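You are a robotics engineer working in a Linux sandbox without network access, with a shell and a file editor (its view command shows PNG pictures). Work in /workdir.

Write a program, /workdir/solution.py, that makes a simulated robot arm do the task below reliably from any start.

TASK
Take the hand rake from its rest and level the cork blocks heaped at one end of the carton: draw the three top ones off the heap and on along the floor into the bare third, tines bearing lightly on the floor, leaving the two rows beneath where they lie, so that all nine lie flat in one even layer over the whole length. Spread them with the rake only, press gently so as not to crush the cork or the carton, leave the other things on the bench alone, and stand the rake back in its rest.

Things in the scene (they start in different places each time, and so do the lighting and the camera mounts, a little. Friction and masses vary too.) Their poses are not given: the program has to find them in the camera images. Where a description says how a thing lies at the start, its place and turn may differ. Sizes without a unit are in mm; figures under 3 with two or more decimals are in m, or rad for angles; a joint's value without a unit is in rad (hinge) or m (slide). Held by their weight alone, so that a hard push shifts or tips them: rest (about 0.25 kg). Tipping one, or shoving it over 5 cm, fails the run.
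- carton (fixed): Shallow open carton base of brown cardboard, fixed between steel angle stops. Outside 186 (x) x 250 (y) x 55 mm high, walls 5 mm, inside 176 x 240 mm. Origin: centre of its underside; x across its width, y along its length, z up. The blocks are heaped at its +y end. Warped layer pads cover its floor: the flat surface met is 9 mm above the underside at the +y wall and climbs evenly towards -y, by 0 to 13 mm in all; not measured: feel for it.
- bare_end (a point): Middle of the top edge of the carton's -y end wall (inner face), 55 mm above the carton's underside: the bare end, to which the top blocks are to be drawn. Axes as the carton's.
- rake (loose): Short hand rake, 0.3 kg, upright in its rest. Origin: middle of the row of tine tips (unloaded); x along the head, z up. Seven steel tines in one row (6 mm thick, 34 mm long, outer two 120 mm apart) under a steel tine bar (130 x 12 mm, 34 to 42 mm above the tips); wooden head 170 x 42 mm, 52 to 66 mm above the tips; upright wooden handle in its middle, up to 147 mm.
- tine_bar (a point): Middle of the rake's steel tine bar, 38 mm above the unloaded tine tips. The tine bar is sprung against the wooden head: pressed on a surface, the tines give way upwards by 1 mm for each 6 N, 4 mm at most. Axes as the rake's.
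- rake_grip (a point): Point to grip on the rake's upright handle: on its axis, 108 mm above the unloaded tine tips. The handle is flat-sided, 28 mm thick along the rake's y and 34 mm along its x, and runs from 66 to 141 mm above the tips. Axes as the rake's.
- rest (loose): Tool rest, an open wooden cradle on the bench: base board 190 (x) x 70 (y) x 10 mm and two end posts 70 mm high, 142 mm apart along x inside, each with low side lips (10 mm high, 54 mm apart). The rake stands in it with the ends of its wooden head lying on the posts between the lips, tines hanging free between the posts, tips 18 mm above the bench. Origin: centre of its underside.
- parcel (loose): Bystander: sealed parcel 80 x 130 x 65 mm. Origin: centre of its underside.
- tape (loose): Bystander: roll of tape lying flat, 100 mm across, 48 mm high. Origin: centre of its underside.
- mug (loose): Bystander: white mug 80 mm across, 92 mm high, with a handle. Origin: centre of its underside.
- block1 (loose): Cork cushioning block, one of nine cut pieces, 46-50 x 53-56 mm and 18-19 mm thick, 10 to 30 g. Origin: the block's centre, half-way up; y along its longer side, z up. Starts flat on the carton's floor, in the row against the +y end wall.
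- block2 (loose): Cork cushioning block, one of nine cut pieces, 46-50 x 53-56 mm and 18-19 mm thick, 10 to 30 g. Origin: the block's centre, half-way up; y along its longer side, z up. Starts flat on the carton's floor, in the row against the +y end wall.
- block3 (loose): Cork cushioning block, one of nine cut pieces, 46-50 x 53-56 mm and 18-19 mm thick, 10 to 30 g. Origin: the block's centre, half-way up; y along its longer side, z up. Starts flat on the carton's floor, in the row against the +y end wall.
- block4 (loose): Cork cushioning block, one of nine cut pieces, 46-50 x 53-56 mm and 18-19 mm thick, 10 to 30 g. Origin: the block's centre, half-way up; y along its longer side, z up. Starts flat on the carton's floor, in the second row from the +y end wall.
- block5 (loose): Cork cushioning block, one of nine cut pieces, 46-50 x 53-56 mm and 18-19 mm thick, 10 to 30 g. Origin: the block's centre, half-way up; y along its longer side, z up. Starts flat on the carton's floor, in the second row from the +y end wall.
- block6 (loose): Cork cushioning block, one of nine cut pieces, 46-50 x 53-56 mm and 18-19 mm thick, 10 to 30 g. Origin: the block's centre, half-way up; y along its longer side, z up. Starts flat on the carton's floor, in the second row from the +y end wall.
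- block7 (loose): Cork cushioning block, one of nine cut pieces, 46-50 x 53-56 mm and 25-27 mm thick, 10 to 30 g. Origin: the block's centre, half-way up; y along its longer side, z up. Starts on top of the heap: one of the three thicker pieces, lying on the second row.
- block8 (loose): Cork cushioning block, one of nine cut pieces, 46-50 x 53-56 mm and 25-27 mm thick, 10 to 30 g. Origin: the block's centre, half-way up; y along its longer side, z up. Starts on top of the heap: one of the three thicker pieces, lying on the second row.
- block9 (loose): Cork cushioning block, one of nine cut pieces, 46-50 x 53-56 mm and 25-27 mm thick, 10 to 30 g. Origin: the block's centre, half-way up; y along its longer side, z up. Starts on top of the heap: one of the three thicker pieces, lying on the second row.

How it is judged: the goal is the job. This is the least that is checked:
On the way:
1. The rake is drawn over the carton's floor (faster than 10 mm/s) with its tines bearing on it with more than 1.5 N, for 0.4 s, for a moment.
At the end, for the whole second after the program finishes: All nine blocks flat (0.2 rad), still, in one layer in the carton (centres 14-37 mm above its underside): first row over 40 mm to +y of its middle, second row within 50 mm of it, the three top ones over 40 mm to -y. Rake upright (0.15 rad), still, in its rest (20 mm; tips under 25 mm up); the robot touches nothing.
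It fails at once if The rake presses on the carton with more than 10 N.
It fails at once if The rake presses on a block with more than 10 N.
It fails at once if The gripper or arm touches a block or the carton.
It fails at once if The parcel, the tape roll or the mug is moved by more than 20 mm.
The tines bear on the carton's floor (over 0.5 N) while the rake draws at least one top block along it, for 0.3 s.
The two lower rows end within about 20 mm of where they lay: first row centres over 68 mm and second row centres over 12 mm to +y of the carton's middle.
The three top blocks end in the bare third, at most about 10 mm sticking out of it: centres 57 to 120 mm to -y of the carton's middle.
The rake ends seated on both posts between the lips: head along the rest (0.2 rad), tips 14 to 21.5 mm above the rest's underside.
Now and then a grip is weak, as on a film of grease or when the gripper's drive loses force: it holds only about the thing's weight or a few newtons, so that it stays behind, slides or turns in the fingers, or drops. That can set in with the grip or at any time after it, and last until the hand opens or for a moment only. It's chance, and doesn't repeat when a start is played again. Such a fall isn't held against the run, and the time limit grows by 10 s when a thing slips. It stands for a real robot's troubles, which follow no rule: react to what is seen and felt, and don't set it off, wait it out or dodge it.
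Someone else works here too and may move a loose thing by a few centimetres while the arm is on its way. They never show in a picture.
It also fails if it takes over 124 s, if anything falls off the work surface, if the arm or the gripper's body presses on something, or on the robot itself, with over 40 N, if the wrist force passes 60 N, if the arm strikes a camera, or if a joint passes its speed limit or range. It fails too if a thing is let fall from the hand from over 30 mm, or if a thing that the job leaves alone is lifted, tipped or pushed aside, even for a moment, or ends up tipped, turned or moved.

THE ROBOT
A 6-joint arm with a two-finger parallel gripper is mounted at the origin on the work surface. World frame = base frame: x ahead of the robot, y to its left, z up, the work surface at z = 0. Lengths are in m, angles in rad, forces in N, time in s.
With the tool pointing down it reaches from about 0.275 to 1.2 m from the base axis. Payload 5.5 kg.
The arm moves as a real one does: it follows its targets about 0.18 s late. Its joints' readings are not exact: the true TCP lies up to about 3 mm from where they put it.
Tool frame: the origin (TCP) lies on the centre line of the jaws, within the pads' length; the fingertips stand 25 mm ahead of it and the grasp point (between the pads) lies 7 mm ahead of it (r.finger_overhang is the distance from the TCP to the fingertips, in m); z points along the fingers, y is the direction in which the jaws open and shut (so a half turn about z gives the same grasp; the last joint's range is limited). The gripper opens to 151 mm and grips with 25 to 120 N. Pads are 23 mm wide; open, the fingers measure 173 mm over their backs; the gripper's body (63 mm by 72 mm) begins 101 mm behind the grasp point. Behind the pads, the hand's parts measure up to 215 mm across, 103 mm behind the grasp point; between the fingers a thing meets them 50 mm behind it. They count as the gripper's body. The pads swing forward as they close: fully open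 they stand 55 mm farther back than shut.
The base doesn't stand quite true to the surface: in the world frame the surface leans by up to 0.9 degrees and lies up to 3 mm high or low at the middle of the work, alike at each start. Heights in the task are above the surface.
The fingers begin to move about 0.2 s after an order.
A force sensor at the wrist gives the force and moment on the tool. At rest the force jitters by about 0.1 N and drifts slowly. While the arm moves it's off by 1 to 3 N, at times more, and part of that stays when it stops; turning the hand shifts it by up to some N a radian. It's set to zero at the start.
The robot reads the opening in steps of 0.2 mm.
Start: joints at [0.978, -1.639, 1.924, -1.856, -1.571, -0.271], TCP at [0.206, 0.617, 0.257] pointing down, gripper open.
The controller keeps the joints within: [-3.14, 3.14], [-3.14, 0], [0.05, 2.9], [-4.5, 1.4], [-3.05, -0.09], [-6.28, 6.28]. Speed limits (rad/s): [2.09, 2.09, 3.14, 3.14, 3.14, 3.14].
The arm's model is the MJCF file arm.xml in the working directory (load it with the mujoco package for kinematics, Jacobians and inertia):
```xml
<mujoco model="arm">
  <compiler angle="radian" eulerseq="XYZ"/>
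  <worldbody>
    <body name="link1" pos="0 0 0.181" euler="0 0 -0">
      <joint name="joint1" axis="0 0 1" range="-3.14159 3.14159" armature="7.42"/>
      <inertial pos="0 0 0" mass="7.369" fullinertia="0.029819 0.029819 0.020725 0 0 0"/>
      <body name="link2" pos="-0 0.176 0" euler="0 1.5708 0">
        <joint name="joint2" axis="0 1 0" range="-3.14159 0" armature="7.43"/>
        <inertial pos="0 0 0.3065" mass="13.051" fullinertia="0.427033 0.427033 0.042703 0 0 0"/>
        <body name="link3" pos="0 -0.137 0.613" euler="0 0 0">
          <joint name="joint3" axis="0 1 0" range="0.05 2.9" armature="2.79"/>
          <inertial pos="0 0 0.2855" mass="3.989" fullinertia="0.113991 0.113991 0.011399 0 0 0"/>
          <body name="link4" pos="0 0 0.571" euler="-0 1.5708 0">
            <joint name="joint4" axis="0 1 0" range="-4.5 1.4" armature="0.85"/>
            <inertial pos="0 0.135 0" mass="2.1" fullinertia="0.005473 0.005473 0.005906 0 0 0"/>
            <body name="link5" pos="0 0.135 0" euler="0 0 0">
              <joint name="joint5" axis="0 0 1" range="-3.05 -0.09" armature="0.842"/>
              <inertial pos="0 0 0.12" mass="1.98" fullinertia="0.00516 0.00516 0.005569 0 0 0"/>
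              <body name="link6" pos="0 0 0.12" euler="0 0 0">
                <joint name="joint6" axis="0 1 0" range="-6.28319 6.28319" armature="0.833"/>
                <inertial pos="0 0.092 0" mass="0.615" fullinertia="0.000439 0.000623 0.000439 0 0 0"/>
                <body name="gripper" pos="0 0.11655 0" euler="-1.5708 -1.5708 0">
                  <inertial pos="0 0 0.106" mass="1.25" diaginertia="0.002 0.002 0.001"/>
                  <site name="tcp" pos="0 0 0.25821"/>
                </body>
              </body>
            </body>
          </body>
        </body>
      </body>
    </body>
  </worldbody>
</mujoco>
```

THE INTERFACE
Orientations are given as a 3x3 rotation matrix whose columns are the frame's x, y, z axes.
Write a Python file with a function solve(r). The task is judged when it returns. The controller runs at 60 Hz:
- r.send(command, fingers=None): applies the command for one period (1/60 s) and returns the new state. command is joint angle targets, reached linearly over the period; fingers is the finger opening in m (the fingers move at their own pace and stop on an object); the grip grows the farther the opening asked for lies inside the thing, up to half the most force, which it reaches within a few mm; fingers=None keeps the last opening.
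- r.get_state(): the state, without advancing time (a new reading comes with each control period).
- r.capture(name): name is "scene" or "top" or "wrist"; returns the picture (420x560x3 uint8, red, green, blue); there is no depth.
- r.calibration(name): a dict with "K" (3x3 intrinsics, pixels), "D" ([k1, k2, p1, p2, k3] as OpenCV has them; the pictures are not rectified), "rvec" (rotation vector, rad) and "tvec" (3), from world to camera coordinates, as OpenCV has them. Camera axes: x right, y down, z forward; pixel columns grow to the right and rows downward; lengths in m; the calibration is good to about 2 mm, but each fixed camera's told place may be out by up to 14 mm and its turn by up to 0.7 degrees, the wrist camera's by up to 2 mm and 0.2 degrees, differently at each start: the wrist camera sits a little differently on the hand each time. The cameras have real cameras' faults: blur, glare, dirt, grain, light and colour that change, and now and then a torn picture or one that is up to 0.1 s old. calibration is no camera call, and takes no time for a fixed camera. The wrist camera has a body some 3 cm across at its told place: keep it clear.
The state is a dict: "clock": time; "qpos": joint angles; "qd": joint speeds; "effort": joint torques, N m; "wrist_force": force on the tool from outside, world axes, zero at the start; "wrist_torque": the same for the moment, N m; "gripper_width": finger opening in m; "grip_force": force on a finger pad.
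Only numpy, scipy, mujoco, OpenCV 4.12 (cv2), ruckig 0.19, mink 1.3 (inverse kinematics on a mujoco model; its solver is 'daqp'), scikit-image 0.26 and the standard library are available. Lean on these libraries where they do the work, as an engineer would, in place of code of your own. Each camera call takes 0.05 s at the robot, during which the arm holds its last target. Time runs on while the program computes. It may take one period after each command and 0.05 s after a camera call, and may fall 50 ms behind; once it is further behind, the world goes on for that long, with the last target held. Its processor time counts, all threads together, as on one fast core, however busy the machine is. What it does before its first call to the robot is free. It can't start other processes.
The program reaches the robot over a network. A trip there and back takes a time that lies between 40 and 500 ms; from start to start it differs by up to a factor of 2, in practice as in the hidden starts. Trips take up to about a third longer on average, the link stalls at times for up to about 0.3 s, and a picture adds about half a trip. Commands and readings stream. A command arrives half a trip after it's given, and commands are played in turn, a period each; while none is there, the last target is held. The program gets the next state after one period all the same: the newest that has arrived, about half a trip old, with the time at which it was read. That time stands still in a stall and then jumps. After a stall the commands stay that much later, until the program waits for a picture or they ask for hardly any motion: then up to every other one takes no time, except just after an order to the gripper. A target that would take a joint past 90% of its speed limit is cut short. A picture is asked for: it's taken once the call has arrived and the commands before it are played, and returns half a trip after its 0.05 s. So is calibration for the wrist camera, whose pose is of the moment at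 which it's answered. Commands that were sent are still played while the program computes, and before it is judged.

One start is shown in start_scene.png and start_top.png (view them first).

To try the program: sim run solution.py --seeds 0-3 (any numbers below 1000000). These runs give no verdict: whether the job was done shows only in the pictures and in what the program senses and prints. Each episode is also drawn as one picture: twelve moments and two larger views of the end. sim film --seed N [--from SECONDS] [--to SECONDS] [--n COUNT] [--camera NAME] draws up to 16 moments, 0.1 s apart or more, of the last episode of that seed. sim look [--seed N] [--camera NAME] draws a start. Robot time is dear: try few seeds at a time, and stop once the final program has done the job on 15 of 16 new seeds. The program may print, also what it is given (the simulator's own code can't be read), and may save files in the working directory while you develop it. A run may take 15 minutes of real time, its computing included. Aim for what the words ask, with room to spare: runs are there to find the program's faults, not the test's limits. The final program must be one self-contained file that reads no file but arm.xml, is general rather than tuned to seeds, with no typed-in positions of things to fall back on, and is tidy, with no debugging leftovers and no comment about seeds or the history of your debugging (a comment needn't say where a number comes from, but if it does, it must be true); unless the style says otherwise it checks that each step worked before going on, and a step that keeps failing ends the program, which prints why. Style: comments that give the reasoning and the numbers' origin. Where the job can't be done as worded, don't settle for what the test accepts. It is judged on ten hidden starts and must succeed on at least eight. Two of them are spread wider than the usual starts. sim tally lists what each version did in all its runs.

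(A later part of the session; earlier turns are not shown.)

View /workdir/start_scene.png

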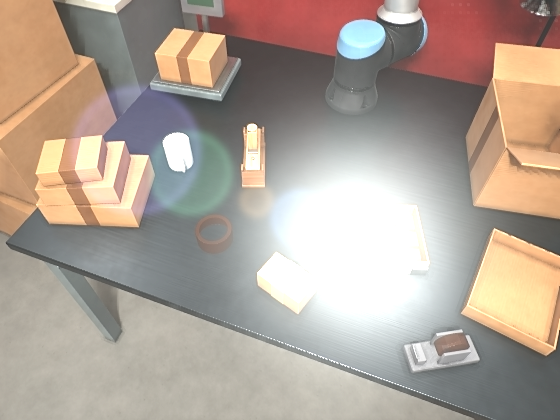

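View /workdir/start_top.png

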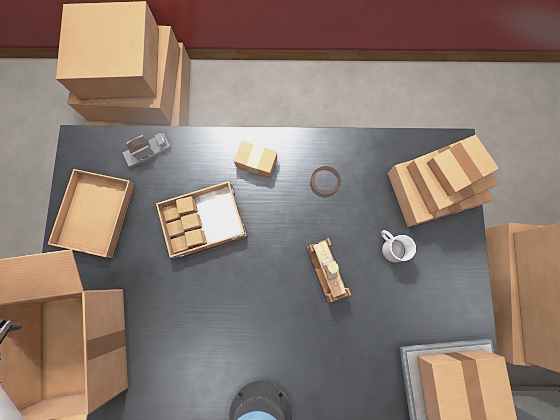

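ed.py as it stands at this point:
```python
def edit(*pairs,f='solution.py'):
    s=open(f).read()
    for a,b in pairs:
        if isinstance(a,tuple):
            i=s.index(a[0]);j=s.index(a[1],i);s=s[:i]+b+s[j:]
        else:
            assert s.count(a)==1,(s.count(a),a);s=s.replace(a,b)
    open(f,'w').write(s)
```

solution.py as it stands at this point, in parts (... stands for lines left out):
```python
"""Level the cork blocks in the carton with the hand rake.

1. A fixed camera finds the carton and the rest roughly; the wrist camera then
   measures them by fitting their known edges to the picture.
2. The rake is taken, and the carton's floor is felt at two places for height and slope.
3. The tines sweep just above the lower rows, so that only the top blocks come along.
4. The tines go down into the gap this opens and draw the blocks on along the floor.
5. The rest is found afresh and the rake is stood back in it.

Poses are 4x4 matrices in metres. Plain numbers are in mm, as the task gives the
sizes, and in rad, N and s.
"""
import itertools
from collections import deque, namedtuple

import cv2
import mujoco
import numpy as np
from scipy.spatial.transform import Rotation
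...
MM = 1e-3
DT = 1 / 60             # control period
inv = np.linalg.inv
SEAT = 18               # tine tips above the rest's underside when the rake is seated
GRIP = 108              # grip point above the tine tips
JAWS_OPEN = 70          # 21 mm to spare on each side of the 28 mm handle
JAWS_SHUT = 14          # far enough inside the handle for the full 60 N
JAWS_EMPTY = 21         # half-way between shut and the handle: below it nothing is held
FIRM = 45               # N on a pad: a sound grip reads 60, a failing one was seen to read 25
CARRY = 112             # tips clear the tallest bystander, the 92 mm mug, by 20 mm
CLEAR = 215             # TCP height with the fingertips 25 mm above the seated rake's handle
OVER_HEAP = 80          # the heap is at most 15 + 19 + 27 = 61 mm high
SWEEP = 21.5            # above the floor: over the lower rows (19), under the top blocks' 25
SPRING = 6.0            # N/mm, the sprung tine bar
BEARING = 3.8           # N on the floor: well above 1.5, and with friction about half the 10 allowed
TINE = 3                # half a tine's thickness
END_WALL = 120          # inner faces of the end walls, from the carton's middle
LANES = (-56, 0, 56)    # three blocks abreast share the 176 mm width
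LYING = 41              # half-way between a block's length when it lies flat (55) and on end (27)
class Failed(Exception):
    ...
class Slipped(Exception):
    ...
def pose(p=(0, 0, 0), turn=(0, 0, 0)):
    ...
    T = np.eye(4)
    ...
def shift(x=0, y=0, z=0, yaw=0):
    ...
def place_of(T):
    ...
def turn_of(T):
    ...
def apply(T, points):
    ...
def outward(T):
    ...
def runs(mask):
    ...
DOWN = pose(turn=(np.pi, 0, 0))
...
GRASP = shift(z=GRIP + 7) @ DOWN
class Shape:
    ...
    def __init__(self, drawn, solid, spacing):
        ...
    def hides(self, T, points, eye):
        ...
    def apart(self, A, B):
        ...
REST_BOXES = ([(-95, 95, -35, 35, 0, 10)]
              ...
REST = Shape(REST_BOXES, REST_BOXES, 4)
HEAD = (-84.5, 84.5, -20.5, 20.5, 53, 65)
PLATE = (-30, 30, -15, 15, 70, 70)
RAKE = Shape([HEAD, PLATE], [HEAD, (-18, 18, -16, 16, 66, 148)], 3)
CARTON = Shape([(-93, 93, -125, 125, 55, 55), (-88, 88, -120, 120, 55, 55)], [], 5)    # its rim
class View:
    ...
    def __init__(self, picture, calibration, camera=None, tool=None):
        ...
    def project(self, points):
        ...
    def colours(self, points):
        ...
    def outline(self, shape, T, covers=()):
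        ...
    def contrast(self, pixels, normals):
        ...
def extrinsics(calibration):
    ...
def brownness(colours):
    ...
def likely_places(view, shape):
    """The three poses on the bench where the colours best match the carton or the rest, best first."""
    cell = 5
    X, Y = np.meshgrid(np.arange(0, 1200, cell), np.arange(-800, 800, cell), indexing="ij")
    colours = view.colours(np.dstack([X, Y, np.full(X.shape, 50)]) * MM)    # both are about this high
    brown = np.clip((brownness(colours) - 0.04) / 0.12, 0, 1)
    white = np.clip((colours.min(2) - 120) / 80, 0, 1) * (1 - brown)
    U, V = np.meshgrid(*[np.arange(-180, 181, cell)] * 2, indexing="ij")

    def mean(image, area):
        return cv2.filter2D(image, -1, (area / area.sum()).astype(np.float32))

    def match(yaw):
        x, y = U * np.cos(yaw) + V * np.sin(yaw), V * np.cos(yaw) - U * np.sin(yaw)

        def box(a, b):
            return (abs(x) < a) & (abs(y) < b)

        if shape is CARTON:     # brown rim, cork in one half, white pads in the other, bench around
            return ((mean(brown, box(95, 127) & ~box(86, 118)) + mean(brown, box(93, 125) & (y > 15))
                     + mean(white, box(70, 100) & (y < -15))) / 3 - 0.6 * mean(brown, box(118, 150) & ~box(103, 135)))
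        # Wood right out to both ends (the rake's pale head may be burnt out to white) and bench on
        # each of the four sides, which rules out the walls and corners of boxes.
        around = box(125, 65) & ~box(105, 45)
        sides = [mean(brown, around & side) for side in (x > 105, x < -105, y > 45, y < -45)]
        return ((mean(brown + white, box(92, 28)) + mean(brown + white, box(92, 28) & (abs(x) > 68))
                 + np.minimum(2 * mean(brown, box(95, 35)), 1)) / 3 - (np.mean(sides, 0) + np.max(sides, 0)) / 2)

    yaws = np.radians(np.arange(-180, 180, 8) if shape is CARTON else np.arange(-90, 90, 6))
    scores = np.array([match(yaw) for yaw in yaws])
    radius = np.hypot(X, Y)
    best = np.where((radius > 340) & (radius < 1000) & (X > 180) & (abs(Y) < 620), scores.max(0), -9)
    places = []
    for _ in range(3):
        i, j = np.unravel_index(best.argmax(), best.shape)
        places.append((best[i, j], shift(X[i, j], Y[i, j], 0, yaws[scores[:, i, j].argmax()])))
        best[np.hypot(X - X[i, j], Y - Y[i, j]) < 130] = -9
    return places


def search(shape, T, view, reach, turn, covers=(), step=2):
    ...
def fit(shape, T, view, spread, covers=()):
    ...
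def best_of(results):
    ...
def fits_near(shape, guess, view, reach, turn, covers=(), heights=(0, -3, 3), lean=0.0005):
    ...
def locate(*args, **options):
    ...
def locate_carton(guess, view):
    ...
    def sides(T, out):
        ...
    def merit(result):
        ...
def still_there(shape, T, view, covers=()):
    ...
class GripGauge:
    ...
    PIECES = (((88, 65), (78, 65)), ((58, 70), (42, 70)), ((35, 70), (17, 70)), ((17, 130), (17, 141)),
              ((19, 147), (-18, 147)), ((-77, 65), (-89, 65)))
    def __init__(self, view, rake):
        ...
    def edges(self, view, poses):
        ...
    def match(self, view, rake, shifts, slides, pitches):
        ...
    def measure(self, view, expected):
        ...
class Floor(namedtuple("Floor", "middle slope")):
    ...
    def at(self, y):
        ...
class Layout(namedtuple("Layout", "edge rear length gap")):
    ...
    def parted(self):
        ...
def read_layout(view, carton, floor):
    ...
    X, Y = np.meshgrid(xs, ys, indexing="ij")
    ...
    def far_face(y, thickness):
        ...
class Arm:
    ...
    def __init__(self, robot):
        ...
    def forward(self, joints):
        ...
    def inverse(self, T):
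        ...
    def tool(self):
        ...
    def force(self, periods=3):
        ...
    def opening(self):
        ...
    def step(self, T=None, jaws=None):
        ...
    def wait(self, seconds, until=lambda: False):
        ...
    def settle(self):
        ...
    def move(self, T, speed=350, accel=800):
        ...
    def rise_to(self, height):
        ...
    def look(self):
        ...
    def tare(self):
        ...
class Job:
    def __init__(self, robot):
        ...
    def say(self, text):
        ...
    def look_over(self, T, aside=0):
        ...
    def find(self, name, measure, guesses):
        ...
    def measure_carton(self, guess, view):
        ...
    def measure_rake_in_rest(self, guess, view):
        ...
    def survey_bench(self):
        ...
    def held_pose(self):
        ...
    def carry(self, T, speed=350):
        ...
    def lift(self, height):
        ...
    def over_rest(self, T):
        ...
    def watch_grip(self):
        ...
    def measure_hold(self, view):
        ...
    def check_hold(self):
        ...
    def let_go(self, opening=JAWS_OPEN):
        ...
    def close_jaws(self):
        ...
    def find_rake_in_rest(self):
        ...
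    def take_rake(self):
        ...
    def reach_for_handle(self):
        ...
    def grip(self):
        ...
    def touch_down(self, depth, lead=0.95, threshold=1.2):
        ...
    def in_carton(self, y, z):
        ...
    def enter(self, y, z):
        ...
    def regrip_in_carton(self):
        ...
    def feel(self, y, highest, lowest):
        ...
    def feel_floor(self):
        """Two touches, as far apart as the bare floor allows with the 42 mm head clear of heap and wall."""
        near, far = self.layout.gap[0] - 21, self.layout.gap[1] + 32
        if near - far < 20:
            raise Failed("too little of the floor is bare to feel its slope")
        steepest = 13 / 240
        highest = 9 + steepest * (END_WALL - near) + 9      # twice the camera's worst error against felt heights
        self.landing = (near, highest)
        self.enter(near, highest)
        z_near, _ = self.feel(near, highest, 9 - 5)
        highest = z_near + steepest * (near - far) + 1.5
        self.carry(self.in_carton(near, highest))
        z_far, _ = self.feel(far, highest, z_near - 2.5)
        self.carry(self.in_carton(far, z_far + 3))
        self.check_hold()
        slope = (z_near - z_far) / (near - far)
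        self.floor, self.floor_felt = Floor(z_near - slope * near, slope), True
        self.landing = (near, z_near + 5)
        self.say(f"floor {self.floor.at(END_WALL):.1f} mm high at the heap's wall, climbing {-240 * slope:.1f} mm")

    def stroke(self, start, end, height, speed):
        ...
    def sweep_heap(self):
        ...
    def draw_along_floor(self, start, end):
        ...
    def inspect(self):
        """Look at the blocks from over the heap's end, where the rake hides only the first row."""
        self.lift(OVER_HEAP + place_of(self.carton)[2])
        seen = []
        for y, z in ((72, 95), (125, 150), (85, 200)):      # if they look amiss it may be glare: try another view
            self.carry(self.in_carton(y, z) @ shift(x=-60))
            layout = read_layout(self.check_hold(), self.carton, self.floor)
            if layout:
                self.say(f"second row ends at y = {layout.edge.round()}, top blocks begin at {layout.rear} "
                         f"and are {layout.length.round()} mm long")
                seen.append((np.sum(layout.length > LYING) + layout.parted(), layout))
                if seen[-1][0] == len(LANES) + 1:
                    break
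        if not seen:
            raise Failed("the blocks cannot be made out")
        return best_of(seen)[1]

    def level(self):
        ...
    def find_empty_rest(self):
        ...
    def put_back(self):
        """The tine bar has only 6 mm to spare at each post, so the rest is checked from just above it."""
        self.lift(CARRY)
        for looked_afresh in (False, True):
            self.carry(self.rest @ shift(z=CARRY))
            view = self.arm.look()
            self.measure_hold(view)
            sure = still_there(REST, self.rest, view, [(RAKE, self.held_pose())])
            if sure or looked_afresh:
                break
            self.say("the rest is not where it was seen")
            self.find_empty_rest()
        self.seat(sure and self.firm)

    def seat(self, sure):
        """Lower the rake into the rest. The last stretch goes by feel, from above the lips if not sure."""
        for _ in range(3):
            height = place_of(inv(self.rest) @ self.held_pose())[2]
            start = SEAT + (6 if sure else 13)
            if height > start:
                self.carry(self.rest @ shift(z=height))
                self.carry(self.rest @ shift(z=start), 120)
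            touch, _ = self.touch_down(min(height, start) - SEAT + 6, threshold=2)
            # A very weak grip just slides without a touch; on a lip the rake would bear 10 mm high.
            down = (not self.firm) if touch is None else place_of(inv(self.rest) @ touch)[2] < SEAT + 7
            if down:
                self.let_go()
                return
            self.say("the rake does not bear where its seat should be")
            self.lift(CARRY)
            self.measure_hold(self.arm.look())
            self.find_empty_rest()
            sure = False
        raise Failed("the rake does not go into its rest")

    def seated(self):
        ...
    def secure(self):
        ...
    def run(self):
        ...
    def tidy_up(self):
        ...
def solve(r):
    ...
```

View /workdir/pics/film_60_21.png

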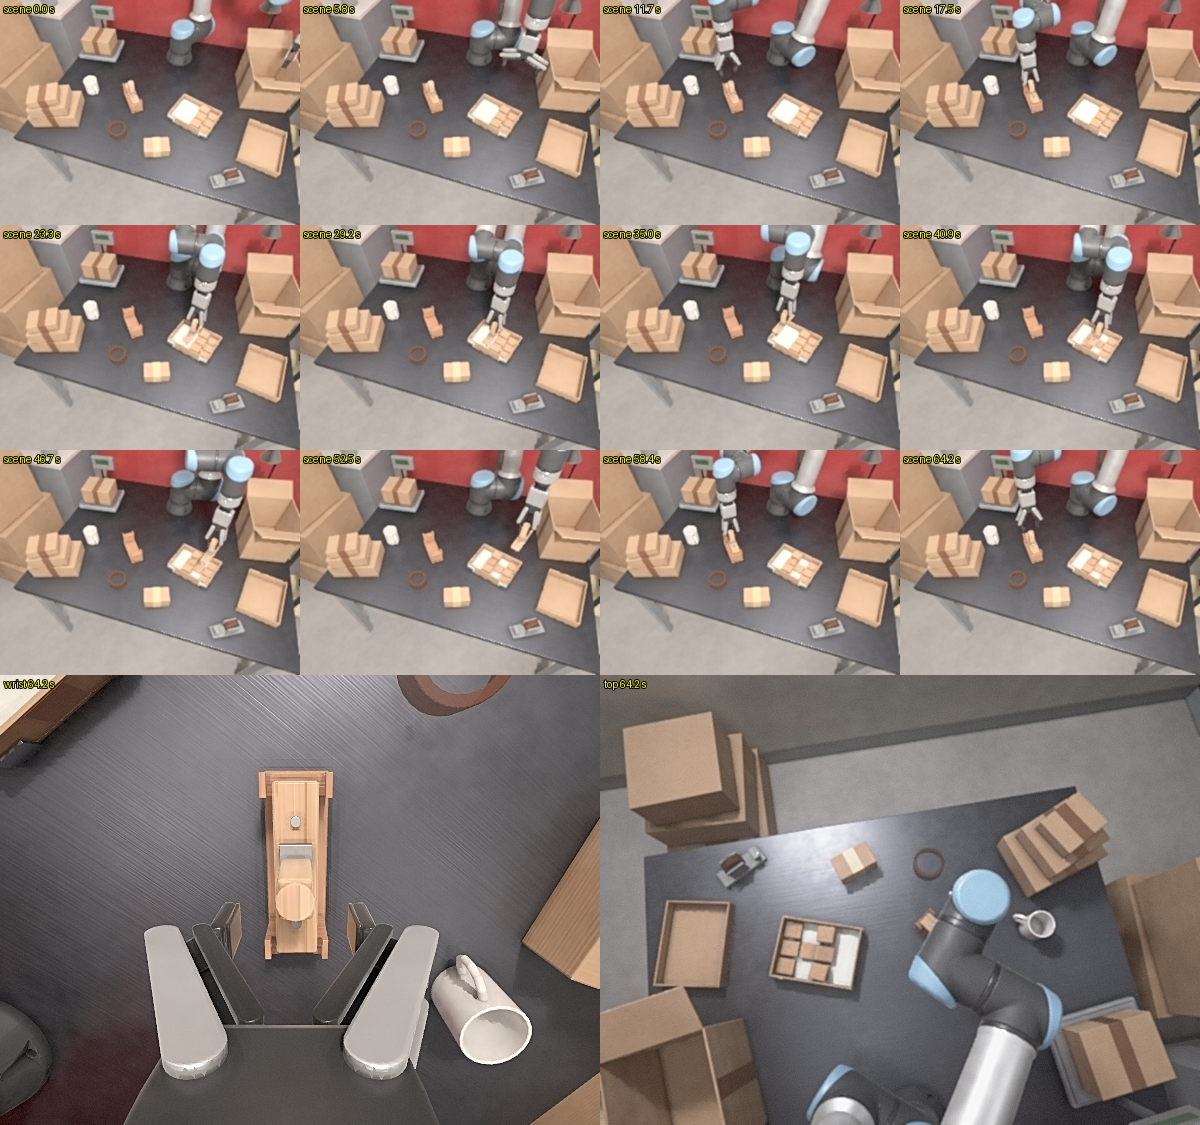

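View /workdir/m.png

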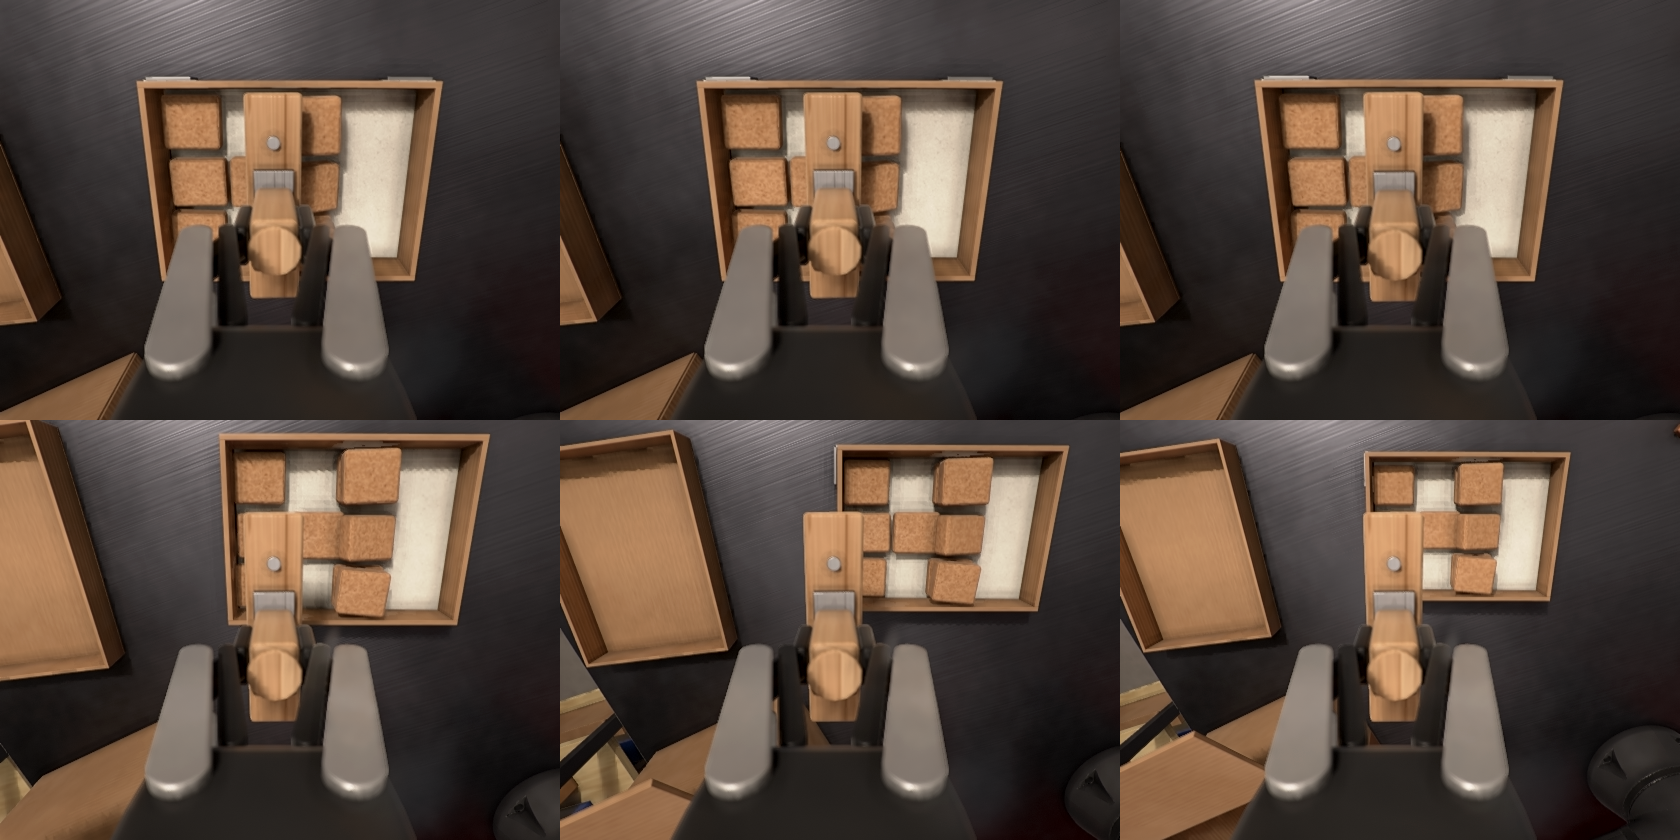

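```bash
cd /workdir; python - <<'E'
from ed import edit
edit(('''                    self.lift(CARRY)
                if not self.floor_felt''','''                    self.lift(CARRY)
                    self.check_hold()
                if not self.floor_felt'''),
('''    radius = np.hypot(X, Y)
    best = np.where((radius > 340) & (radius < 1000) & (X > 180) & (abs(Y) < 620), scores.max(0), -9)
''','''    # Only within the arm's reach, and where the whole template lies on the grid.
    radius = np.hypot(X, Y)
    best = np.where((radius > 300) & (radius < 1020) & (X > 180) & (abs(Y) < 620), scores.max(0), -np.inf)
'''),("< 130] = -9","< 130] = -np.inf"),
('raise Failed("the blocks cannot be made out")','raise Failed("the second row is not seen in its place, so no safe stroke can be planned")'),
("# twice the camera's worst error against felt heights","# the camera's heights are mostly within 4 mm of those felt"),
('''5. The rest is found afresh and the rake is stood back in it.
''','''5. The rest is checked, found afresh if it was moved, and the rake is stood back in it.

A grip that is felt to weaken or seen to slip is renewed on the nearest support.
'''))
E
sed -n '1,55p;175,900p' solution.py; awk 'length>120' solution.py
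```

```text
"""Level the cork blocks in the carton with the hand rake.

1. A fixed camera finds the carton and the rest roughly; the wrist camera then
   measures them by fitting their known edges to the picture.
2. The rake is taken, and the carton's floor is felt at two places for height and slope.
3. The tines sweep just above the lower rows, so that only the top blocks come along.
4. The tines go down into the gap this opens and draw the blocks on along the floor.
5. The rest is checked, found afresh if it was moved, and the rake is stood back in it.

A grip that is felt to weaken or seen to slip is renewed on the nearest support.

Poses are 4x4 matrices in metres. Plain numbers are in mm, as the task gives the
sizes, and in rad, N and s.
"""
import itertools
from collections import deque, namedtuple

import cv2
import mujoco
import numpy as np
from scipy.spatial.transform import Rotation

np.set_printoptions(suppress=True)
cv2.setNumThreads(1)    # processor time is charged for all threads together

MM = 1e-3
DT = 1 / 60             # control period
inv = np.linalg.inv

SEAT = 18               # tine tips above the rest's underside when the rake is seated
GRIP = 108              # grip point above the tine tips
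JAWS_OPEN = 70          # 21 mm to spare on each side of the 28 mm handle
JAWS_SHUT = 14          # far enough inside the handle for the full 60 N
JAWS_EMPTY = 21         # half-way between shut and the handle: below it nothing is held
FIRM = 45               # N on a pad: a sound grip reads 60, a failing one was seen to read 25
CARRY = 112             # tips clear the tallest bystander, the 92 mm mug, by 20 mm
CLEAR = 215             # TCP height with the fingertips 25 mm above the seated rake's handle
OVER_HEAP = 80          # the heap is at most 15 + 19 + 27 = 61 mm high
SWEEP = 21.5            # above the floor: over the lower rows (19), under the top blocks' 25
SPRING = 6.0            # N/mm, the sprung tine bar
BEARING = 3.8           # N on the floor: well above 1.5, and with friction about half the 10 allowed
TINE = 3                # half a tine's thickness
END_WALL = 120          # inner faces of the end walls, from the carton's middle
LANES = (-56, 0, 56)    # three blocks abreast share the 176 mm width
LYING = 41              # half-way between a block's length when it lies flat (55) and on end (27)


class Failed(Exception):
    """A step that cannot be made to work; the text says why."""


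class Slipped(Exception):
    """The rake is no longer held as it was gripped."""



        covers lists (shape, pose) of other things that may be in the way.
        """
        world = apply(T, shape.points)
        pixels = self.project(world)
        u, v = pixels.T
        seen = (u > 3) & (u < self.picture.shape[1] - 4) & (v > 3) & (v < self.picture.shape[0] - 4)
        if self.fingertips is not None:     # the hand fills the picture below them, but for a slot
            du, dv = (pixels - self.fingertips).T
            seen &= (dv < 0) | ((abs(du) < 26) & (dv > 30) & (dv < 112))
        for other, where in [(shape, T), *covers]:
            seen &= ~other.hides(where, world, self.eye)
        tangent = self.project(world + T[:3, shape.axes].T * MM) - pixels
        length = np.linalg.norm(tangent, axis=1)
        seen &= length > 0.4 * np.median(length)    # edges seen end-on say little
        return shape.points[seen], (tangent[:, ::-1] * (1, -1))[seen] / length[seen, None], shape.axes[seen]

    def contrast(self, pixels, normals):
        """Colour change (grey levels per pixel) along the given normals."""
        J = cv2.remap(self.tensor, pixels.astype(np.float32), None, cv2.INTER_LINEAR)
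        nx, ny = normals.T.astype(np.float32)
        return np.sqrt(np.maximum(J[..., 0] * (nx * nx) + J[..., 1] * (2 * nx * ny) + J[..., 2] * (ny * ny), 0))


def extrinsics(calibration):
    return pose(np.ravel(calibration["tvec"]), calibration["rvec"])


def brownness(colours):
    """About 0 for the grey bench and the white pads and 0.2 to 0.6 for card, wood and cork, lit or shaded."""
    return (colours[..., 0] - colours[..., 2]) / (colours[..., 0] + 20)


def likely_places(view, shape):
    """The three poses on the bench where the colours best match the carton or the rest, best first."""
    cell = 5
    X, Y = np.meshgrid(np.arange(0, 1200, cell), np.arange(-800, 800, cell), indexing="ij")
    colours = view.colours(np.dstack([X, Y, np.full(X.shape, 50)]) * MM)    # both are about this high
    brown = np.clip((brownness(colours) - 0.04) / 0.12, 0, 1)
    white = np.clip((colours.min(2) - 120) / 80, 0, 1) * (1 - brown)
    U, V = np.meshgrid(*[np.arange(-180, 181, cell)] * 2, indexing="ij")

    def mean(image, area):
        return cv2.filter2D(image, -1, (area / area.sum()).astype(np.float32))

    def match(yaw):
        x, y = U * np.cos(yaw) + V * np.sin(yaw), V * np.cos(yaw) - U * np.sin(yaw)

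        def box(a, b):
            return (abs(x) < a) & (abs(y) < b)

        if shape is CARTON:     # brown rim, cork in one half, white pads in the other, bench around
            return ((mean(brown, box(95, 127) & ~box(86, 118)) + mean(brown, box(93, 125) & (y > 15))
                     + mean(white, box(70, 100) & (y < -15))) / 3 - 0.6 * mean(brown, box(118, 150) & ~box(103, 135)))
        # Wood right out to both ends (the rake's pale head may be burnt out to white) and bench on
        # each of the four sides, which rules out the walls and corners of boxes.
        around = box(125, 65) & ~box(105, 45)
        sides = [mean(brown, around & side) for side in (x > 105, x < -105, y > 45, y < -45)]
        return ((mean(brown + white, box(92, 28)) + mean(brown + white, box(92, 28) & (abs(x) > 68))
                 + np.minimum(2 * mean(brown, box(95, 35)), 1)) / 3 - (np.mean(sides, 0) + np.max(sides, 0)) / 2)

    yaws = np.radians(np.arange(-180, 180, 8) if shape is CARTON else np.arange(-90, 90, 6))
    scores = np.array([match(yaw) for yaw in yaws])
    # Only within the arm's reach, and where the whole template lies on the grid.
    radius = np.hypot(X, Y)
    best = np.where((radius > 300) & (radius < 1020) & (X > 180) & (abs(Y) < 620), scores.max(0), -np.inf)
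    places = []
    for _ in range(3):
        i, j = np.unravel_index(best.argmax(), best.shape)
        places.append((best[i, j], shift(X[i, j], Y[i, j], 0, yaws[scores[:, i, j].argmax()])))
        best[np.hypot(X - X[i, j], Y - Y[i, j]) < 130] = -np.inf
    return places


def search(shape, T, view, reach, turn, covers=(), step=2):
    """(score, pose) of a shape's best overlay on the picture, within reach in x and y and turn about z of T."""
    offsets = np.arange(-reach, reach + 0.01, step) * MM
    grid = np.array(list(itertools.product(offsets, offsets)), np.float32)
    radius = np.linalg.norm(shape.points[:, :2], axis=1).max() / MM
    count = int(turn * radius / step / 1.3)
    best = (0, T)
    for yaw in np.arange(-count, count + 1) * turn / max(count, 1):
        trial = T @ shift(yaw=yaw)
        outline = view.outline(shape, trial, covers)
        if len(outline[0]) < 20:
            continue
        points, normals, axes = (part[::len(part) // 150 + 1] for part in outline)
        pixels = view.project(apply(trial, points))
        slope = np.array([view.project(apply(trial, points + e * MM)) - pixels for e in np.eye(3)[:2]]) / MM
        contrast = view.contrast(pixels.astype(np.float32) + np.tensordot(grid, slope.astype(np.float32), 1), normals)
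        # Saturating, so that many edges beat a few strong ones; the few short edges count extra,
        # as only they keep a long thing from sliding along itself.
        weight = np.bincount(axes)[axes].astype(np.float32) ** -0.5
        score = contrast / (contrast + 8) @ weight / weight.sum()
        if score.max() > best[0]:
            best = (score.max(), trial @ pose((*grid[score.argmax()], 0)))
    return best


def fit(shape, T, view, spread, covers=()):
    """Pull a shape onto the nearest edges (robust Gauss-Newton, T as prior); returns (quality, pose).

    spread says how far x, y, z and the three turns may be expected to differ from T's.
    Quality is the share of points within a pixel of an edge: the worse of the x and the y edges.
    """
    prior, stiffness = T, (np.array(spread) * (MM, MM, MM, 1, 1, 1)) ** -2.0
    for reach in (3, 2.5, 2, 1.5):      # pixels
        points, normals, axes = view.outline(shape, T, covers)
        if min(np.bincount(axes, minlength=2)[:2]) < 5:
            return 0, T
        pixels = view.project(apply(T, points))
        steps = np.arange(-reach - 1, reach + 1.01, 0.5)
        c = view.contrast(pixels + steps[:, None, None] * normals, normals)
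        peak = (c[2:-2] >= c[1:-3]) & (c[2:-2] >= c[3:-1])
        at = (peak * c[2:-2] * np.exp(-0.5 * (steps[2:-2, None] / reach) ** 2)).argmax(0) + 2
        before, top, after = (c[at + k, np.arange(len(at))] for k in (-2, 0, 2))
        miss = steps[at] + np.clip((after - before) / np.maximum(4 * top - 2 * (before + after), 1e-3), -0.6, 0.6)
        trust = peak.any(0) * np.clip((top - 1.5) / 6, 0, 1)    # grain alone gives 1 or 2 levels a pixel
        J = np.stack([((view.project(apply(T @ pose(e[:3], e[3:]), points)) - pixels) * normals).sum(1)
                      for e in np.eye(6) * 1e-4], 1) / 1e-4
        weight = trust / (1 + (2.5 * miss / reach) ** 2)
        back = inv(T) @ prior
        step = np.linalg.solve(J.T @ (weight[:, None] * J) + np.diag(stiffness),
                               J.T @ (weight * miss) + stiffness * np.r_[back[:3, 3], turn_of(back)])
        T = T @ pose(step[:3], step[3:])
    met = (trust > 0.2) & (abs(miss - J @ step) < 1)
    return min(met[axes == axis].mean() for axis in (0, 1)), T


def best_of(results):
    return max(results, key=lambda result: result[0])


def fits_near(shape, guess, view, reach, turn, covers=(), heights=(0, -3, 3), lean=0.0005):
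    """[(quality, pose)] of a thing standing near the guess, and leaning as it does to within `lean`.

    A few mm of error in height are enough to snap onto a neighbouring edge, so there is one fit per height.
    """
    near = search(shape, guess, view, reach, turn, covers)[1]
    starts = [search(shape, near @ shift(z=z), view, 6, 0.03, covers, 1.5)[1] for z in heights]
    return [fit(shape, T, view, (9, 9, 2 if len(heights) > 1 else 0.01, lean, lean, 0.1), covers) for T in starts]


def locate(*args, **options):
    return best_of(fits_near(*args, **options))


def locate_carton(guess, view):
    """As locate. Fits that are one wall's thickness out match nearly as many edges, so colour decides."""
    along = np.linspace(-0.8, 0.8, 30)

    def sides(T, out):
        """Brownness along each of the four sides, `out` beyond the rim's outer edge."""
        lines = [[(side * (93 + out), 125 * a, 55) for a in along] for side in (-1, 1)]
        lines += [[(93 * a, side * (125 + out), 55) for a in along] for side in (-1, 1)]
        return brownness(view.colours(apply(T, np.array(lines) * MM))).mean(1)

    def merit(result):
        quality, T = result
        return quality + 3 * min(sides(T, -2.5) - sides(T, 2.5))

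    return max(fits_near(CARTON, guess, view, 40, 0.14, heights=range(-6, 10, 3), lean=0.008), key=merit)


def still_there(shape, T, view, covers=()):
    """Whether a thing matches about as well at T as anywhere within 5 cm. Glare lowers both alike."""
    return search(shape, T, view, 3, 0, covers, 1)[0] > 0.9 * search(shape, T, view, 50, 0.1, covers)[0]


class GripGauge:
    """Measures how the rake has moved between the pads, against a picture taken at the grip.

    Along the rake's centre line the camera sees some nine cross edges (ends, bolt, plate, handle,
    cap). Glare or a shadow may wipe out or add any one of them, so all are matched together.
    """

    # The centre line as seen from the camera, in (x, z) pieces: head, plate, handle, cap, far end.
    PIECES = (((88, 65), (78, 65)), ((58, 70), (42, 70)), ((35, 70), (17, 70)), ((17, 130), (17, 141)),
              ((19, 147), (-18, 147)), ((-77, 65), (-89, 65)))

    def __init__(self, view, rake):
        self.points = np.array([(x, y, z) for a, b in self.PIECES for y in (-7, 0, 7)
                                for x, z in np.linspace(a, b, abs(a[0] - b[0]) + abs(a[1] - b[1]))]) * MM
        # Edges far from under the camera shift most when the rake slides, so they count most.
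        self.weights = np.tile(np.interp(self.points[:, 0] / MM, (-85, -15, 85), (1.8, 1.4, 1)), 2)
        self.reference = self.edges(view, rake[None])[0]

    def edges(self, view, poses):
        """For each pose, the colour steps along the centre line, as a unit vector."""
        world = self.points @ poses[:, :3, :3].transpose(0, 2, 1) + poses[:, None, :3, 3]
        steps = cv2.blur(view.downward, (7, 1))
        # Brightness and wood-to-grey steps; saturating, so that no one edge outvotes the others.
        steps = np.dstack([steps.mean(2), steps[..., 0] - steps[..., 2]])
        steps = cv2.remap(steps, view.project(world).astype(np.float32), None, cv2.INTER_LINEAR)
        steps = np.hstack([steps[..., 0], steps[..., 1]])
        steps = self.weights * steps * abs(steps) / (steps ** 2 + 64)
        return steps / (np.linalg.norm(steps, axis=1, keepdims=True) + 1e-6)

    def match(self, view, rake, shifts, slides, pitches):
        """(correlation, pose) of the best of these moves about the grip point."""
        x, z, pitch = np.array(list(itertools.product(shifts, slides, pitches)), float).T
        moves = np.tile(np.eye(4), (len(x), 1, 1))
        moves[:, :3, :3] = Rotation.from_rotvec(np.outer(pitch, (0, 1, 0))).as_matrix()
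        moves[:, 0, 3], moves[:, 2, 3] = x * MM, (GRIP + z) * MM
        poses = rake @ moves @ shift(z=-GRIP)
        scores = self.edges(view, poses) @ self.reference
        return scores.max(), poses[scores.argmax()]

    def measure(self, view, expected):
        """(correlation, pose) of the rake: unmoved, slid, or also turned, each only if clearly the better match."""
        unmoved = self.match(view, expected, [0], (-0.7, 0, 0.7), [0])[0], expected
        slid = self.match(view, expected, [0], np.arange(-50, 25, 0.5), [0])
        _, T = self.match(view, expected, [0], np.arange(-48, 13, 1.2), np.arange(-20, 21) * 0.012)
        turned = self.match(view, T, np.arange(-3, 4) * 0.5, np.arange(-3, 4) * 0.6, np.arange(-3, 4) * 0.006)
        return (unmoved, slid, turned)[np.argmax((unmoved[0], slid[0] - 0.06, turned[0] - 0.1))]


class Floor(namedtuple("Floor", "middle slope")):
    """The pads' surface in the carton's frame."""

    def at(self, y):
        return self.middle + self.slope * y


class Layout(namedtuple("Layout", "edge rear length gap")):
    """Where the blocks lie along the carton's y.

    For each lane, edge is where the cork lying against the +y wall ends, and rear and length are
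    those of the block lying apart beyond it (nan if none). gap holds the (high, low) ends of the
< truncated lines 285-492 >
...tarts among tall boxes, so it leaves upwards and crosses high.
        self.arm.rise_to(330)
        self.arm.move(outward(best_of(cartons)[1]) @ shift(-68, 0, 300) @ DOWN, 600, 1200)
        self.carton = self.find("carton", self.measure_carton, cartons)
        self.arm.step(jaws=JAWS_OPEN)
        # The rest is too narrow to show the bench's lean, so it takes the carton's. The hand then
        # leans alike at both, which keeps the row of tines level even if that lean is a little wrong.
        lean = pose(turn=np.cross((0, 0, 1), self.carton[:3, 2]))[:3, :3]
        for _, T in rests:
            T[:3, :3] = lean @ T[:3, :3]
        self.rest = self.find("rest with the rake", self.measure_rake_in_rest, rests)

    # -- holding the rake

    def held_pose(self):
        return self.arm.target @ self.hold

    def carry(self, T, speed=350):
        """Bring the rake to a pose."""
        self.arm.move(T @ inv(self.hold), speed)

    def lift(self, height):
        """Straight up until the tips are at a height."""
        self.carry(shift(z=max(height - place_of(self.held_pose())[2], 0)) @ self.held_pose())

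    def over_rest(self, T):
        return np.hypot(*place_of(inv(self.rest) @ T)[:2]) < 25

    def watch_grip(self):
        """Runs every period while the rake is held."""
        if self.arm.opening() < JAWS_EMPTY:
            into_rest = self.over_rest(self.arm.tool())
            self.hold = self.arm.watch = None
            if into_rest:
                raise Slipped("the rake has slid out of the fingers into its rest")
            raise Failed("the rake has fallen out of the fingers, and cannot be picked up lying")
        if self.firm and self.arm.state["grip_force"] < FIRM:
            self.firm = False
            # Near a support, stop at once. High up, a jerk would only shake it loose: finish the move.
            if place_of(self.held_pose())[2] < OVER_HEAP - 10:
                raise Slipped("the grip has lost force")

    def measure_hold(self, view):
        """Take over any change of the rake's place in the fingers."""
        expected = self.held_pose()
        score, T = self.gauge.measure(view, expected)
        if score < 0.35 or (self.firm and RAKE.apart(T, expected) > 0):     # one picture may be torn
            score, T = self.gauge.measure(self.arm.look(), expected)
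        if score < 0.35:
            self.say("the rake is not seen as it was gripped")
            self.firm = False
        elif RAKE.apart(T, expected) > 0:
            moved = inv(expected) @ T
            self.say(f"the rake has slid {place_of(moved)[2]:.1f} mm and turned {turn_of(moved)[1]:.3f} rad")
            self.hold = self.hold @ moved
            # Bearing on one outer tine can turn it level even in a sound grip, by a mm or two.
            self.firm = self.firm and RAKE.apart(T, expected) < 3

    def check_hold(self):
        """Take a picture, and go on only if the rake is held firmly: every height rests on that."""
        view = self.arm.look()
        self.measure_hold(view)
        if not self.firm:
            raise Slipped("the grip is not to be trusted")
        self.hanging = self.arm.force()
        return view

    def let_go(self, opening=JAWS_OPEN):
        self.hold = self.arm.watch = None
        self.arm.step(jaws=opening)
        if not self.arm.wait(3, lambda: self.arm.opening() > opening - 2):
            raise Failed("the gripper does not open")

    def close_jaws(self):
        """True if they shut firmly on something."""
        self.arm.step(jaws=JAWS_SHUT)
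        self.arm.wait(2.5, lambda: self.arm.opening() < 36)
        self.arm.wait(0.25)
        return self.arm.opening() > JAWS_EMPTY and self.arm.state["grip_force"] > FIRM

    def find_rake_in_rest(self):
        self.let_go()
        self.arm.rise_to(CLEAR)
        self.rest = self.find("rest with the rake", self.measure_rake_in_rest, [(1, self.rest)])

    def take_rake(self):
        for _ in range(4):
            if self.reach_for_handle() and self.grip():
                return
            self.find_rake_in_rest()
        raise Failed("the rake could not be gripped")

    def reach_for_handle(self):
        """Look again with the fingertips just above the handle, and around it: it may have been moved."""
        for above in (70, 0):
            self.arm.move(self.rake @ shift(z=above) @ GRASP)
            if not still_there(RAKE, self.rake, self.arm.look()):
                self.say("the rake is not where it was seen")
                return False
        return True

    def grip(self):
        if not self.close_jaws():
            self.say("no firm grip on the handle")
            return False
        # Closing centres the rake in y and changes nothing else. Its y is taken as the camera sees
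        # it, so that the error of the camera's mount cancels against the carton's and the rest's.
        view = self.arm.look()
        _, T = fit(RAKE, self.rake, view, (0.001, 2, 0.001, 1e-5, 1e-5, 1e-5))
        self.hold = self.first_hold = inv(self.arm.target) @ T
        self.gauge, self.arm.watch, self.firm = GripGauge(view, T), self.watch_grip, True
        # See that it comes along while it is still between the 10 mm lips.
        self.carry(shift(z=8) @ T)
        view = self.arm.look()
        if RAKE.apart(self.gauge.measure(view, self.held_pose())[1], self.held_pose()) > 4.5:
            raise Slipped("the rake has stayed behind")
        # This picture is the better reference: the rest's post no longer shows behind the head.
        self.gauge, self.hanging = GripGauge(view, self.held_pose()), self.arm.force()
        self.say("rake taken")
        return True

    def touch_down(self, depth, lead=0.95, threshold=1.2):
        """Lower the rake along its z until it bears. Returns (its pose at first touch or None, the tare).

        Readings come late, so the target never runs more than `lead` ahead of the newest pose known
        to be free. However the link stalls, the tines then press with at most threshold + lead * SPRING.
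        """
        tare = self.arm.tare()
        if (tare - self.hanging)[2] > 3:    # more than the sensor's drift: it bears already, so back off first
            self.carry(self.held_pose() @ shift(z=4))
            tare, depth = self.arm.tare(), depth + 4
        start, sunk = self.held_pose(), 0
        end = self.arm.state["clock"] + 3 + depth / lead    # one lead takes under a second on the slowest link
        while self.arm.state["clock"] < end:
            reached = -place_of(inv(start) @ self.arm.tool() @ self.hold)[2]
            load = (self.arm.force() - tare)[2]
            if load > threshold:
                self.arm.step(start @ shift(z=-reached - 0.25) @ inv(self.hold))
                sunk, load = reached + 0.25, (self.arm.tare() - tare)[2]
                if load > threshold:    # it lasts at rest, so it was no jolt
                    return self.arm.tool() @ self.hold @ shift(z=load / SPRING), tare
            elif reached > depth:
                break
            else:
                sunk = max(sunk, min(sunk + 3 * lead * DT, reached + lead))
                self.arm.step(start @ shift(z=-sunk) @ inv(self.hold))
        return None, tare

    # -- raking

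    def in_carton(self, y, z):
        """The rake upright and square on the carton's centre line."""
        return outward(self.carton @ shift(0, y, z))

    def enter(self, y, z):
        """Over the heap to y, and down to z. The hold is checked last thing before going down."""
        self.lift(OVER_HEAP + place_of(self.carton)[2])
        self.carry(self.in_carton(y, max(place_of(inv(self.carton) @ self.held_pose())[2], OVER_HEAP)))
        self.check_hold()
        self.carry(self.in_carton(y, z), 150)

    def regrip_in_carton(self):
        """Stand the rake on its tines, ease the fingers just enough that it cannot topple, and grip anew."""
        if place_of(inv(self.carton) @ self.held_pose())[2] > 45:
            y, z = self.landing
            self.lift(OVER_HEAP - 10 + place_of(self.carton)[2])
            self.carry(self.in_carton(y, place_of(inv(self.carton) @ self.held_pose())[2]))
            self.carry(self.in_carton(y, z), 150)
        borne = (self.arm.tare() - self.hanging)[2] > 1.2
        if not borne and self.touch_down(place_of(inv(self.carton) @ self.held_pose())[2])[0] is None:
            raise Failed("nothing was felt to stand the slipping rake on")
        self.measure_hold(self.arm.look())
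        rake = self.held_pose()
        for opening in (38, 44, 50):
            self.let_go(opening)
            self.arm.move(rake @ inv(self.first_hold))
            self.arm.settle()
            if self.close_jaws():
                self.hold, self.arm.watch = self.first_hold, self.watch_grip
                self.carry(shift(z=4) @ self.held_pose())
                self.measure_hold(self.arm.look())
                self.firm = True
                self.say("rake gripped anew")
                return
        raise Failed("the rake could not be gripped anew")

    def feel(self, y, highest, lowest):
        """The floor's height at y, and the tare. Leaves the tines bearing on it."""
        self.carry(self.in_carton(y, highest))
        touch, tare = self.touch_down(highest - lowest)
        if touch is None:
            self.check_hold()
            raise Failed("the carton's floor was not felt where it should be")
        return place_of(inv(self.carton) @ touch)[2], tare

    def feel_floor(self):
        """Two touches, as far apart as the bare floor allows with the 42 mm head clear of heap and wall."""
        near, far = self.layout.gap[0] - 21, self.layout.gap[1] + 32
        if near - far < 20:
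            raise Failed("too little of the floor is bare to feel its slope")
        steepest = 13 / 240
        highest = 9 + steepest * (END_WALL - near) + 9      # the camera's heights are mostly within 4 mm of those felt
        self.landing = (near, highest)
        self.enter(near, highest)
        z_near, _ = self.feel(near, highest, 9 - 5)
        highest = z_near + steepest * (near - far) + 1.5
        self.carry(self.in_carton(near, highest))
        z_far, _ = self.feel(far, highest, z_near - 2.5)
        self.carry(self.in_carton(far, z_far + 3))
        self.check_hold()
        slope = (z_near - z_far) / (near - far)
        self.floor, self.floor_felt = Floor(z_near - slope * near, slope), True
        self.landing = (near, z_near + 5)
        self.say(f"floor {self.floor.at(END_WALL):.1f} mm high at the heap's wall, climbing {-240 * slope:.1f} mm")

    def stroke(self, start, end, height, speed):
        """Draw the tines from y = start to end at a height above the floor, then ease them off the cork."""
        self.enter(start, self.floor.at(start) + height + 1.5)
        self.carry(self.in_carton(end, self.floor.at(end) + height), speed)
        end += 3 * np.sign(start - end)
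        self.landing = (end, self.floor.at(end) + 5)
        self.carry(self.in_carton(end, self.floor.at(end) + height + 1))

    def sweep_heap(self):
        """Push the top blocks off the second row, which ends near y = 7, and open a gap behind them."""
        if self.sweeps == 3:
            raise Failed("the top blocks do not come clear of the second row")
        # Going in close to the end wall leaves some 35 mm behind the top blocks. A brisk stroke
        # gets them farther over the edge before they tip, so that they land flatter.
        self.stroke(END_WALL - 18, -14 - 10 * self.sweeps, SWEEP, 110)
        self.sweeps += 1

    def draw_along_floor(self, start, end):
        """Draw from y = start to end at 20 mm/s with the tines bearing on the floor."""
        self.enter(start, self.floor.at(start) + 3)
        height, tare = self.feel(start, self.floor.at(start) + 3, self.floor.at(start) - 4)
        floor = Floor(height - self.floor.slope * start, self.floor.slope)
        y, speed, error, loads = start, 0, 0, []
        while y > end:
            speed = min(speed + 80 * DT, 20, np.sqrt(2 * 80 * (y - end)) + 1)   # ramps of 80 mm/s^2
            y -= speed * DT
            self.arm.step(self.in_carton(y, floor.at(y) + error - BEARING / SPRING) @ inv(self.hold))
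            # Pose and force of one reading tell where the floor really is, however old the reading,
            # so this correction cannot oscillate with the delay. It may add 2.4 N at most.
            _, y_read, z_read = place_of(inv(self.carton) @ self.arm.tool() @ self.hold)
            force = self.carton[:3, :3].T @ (self.arm.force() - tare)
            error += 0.05 * (z_read + force[2] / SPRING - floor.at(y_read) - error)
            error = max(error, -0.4)
            if y_read < start - 3:
                loads.append(force[2])
            if force[1] > 6:    # friction and the cork's weight come to under half of that
                self.say("the blocks resist: stopping the stroke")
                y = y_read
                break
        self.carry(self.in_carton(y + 3, floor.at(y) + 3))
        borne = np.count_nonzero(np.array(loads) > 2) * DT
        self.drawn = self.drawn or borne > 0.7
        self.say(f"drawn to y = {y:.0f} mm, bearing for {borne:.1f} s with up to {max(loads, default=0):.1f} N")

    def inspect(self):
        """Look at the blocks from over the heap's end, where the rake hides only the first row."""
        self.lift(OVER_HEAP + place_of(self.carton)[2])
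        seen = []
        for y, z in ((72, 95), (125, 150), (85, 200)):      # if they look amiss it may be glare: try another view
            self.carry(self.in_carton(y, z) @ shift(x=-60))
            layout = read_layout(self.check_hold(), self.carton, self.floor)
            if layout:
                self.say(f"second row ends at y = {layout.edge.round()}, top blocks begin at {layout.rear} "
                         f"and are {layout.length.round()} mm long")
                seen.append((np.sum(layout.length > LYING) + layout.parted(), layout))
                if seen[-1][0] == len(LANES) + 1:
                    break
        if not seen:
            raise Failed("the second row is not seen in its place, so no safe stroke can be planned")
        return best_of(seen)[1]

    def level(self):
        """Make whichever stroke the blocks need, and look again, until they lie as they should."""
        toppled = False
        for _ in range(6):
            layout, self.layout = self.layout or self.inspect(), None
            if not layout.parted():
                self.sweep_heap()
                continue
            entry = max(np.mean(layout.gap), layout.gap[0] - 14)
            if layout.edge.min() < -6:
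                # The second row was dragged along: back to y = 3, short of the 8 at which it could jam.
                self.stroke(entry, 3 - TINE, 6, 30)
            elif layout.length.min() <= LYING and not toppled:
                # A block stands on end: a push near its top, above the lying ones, lays it flat.
```

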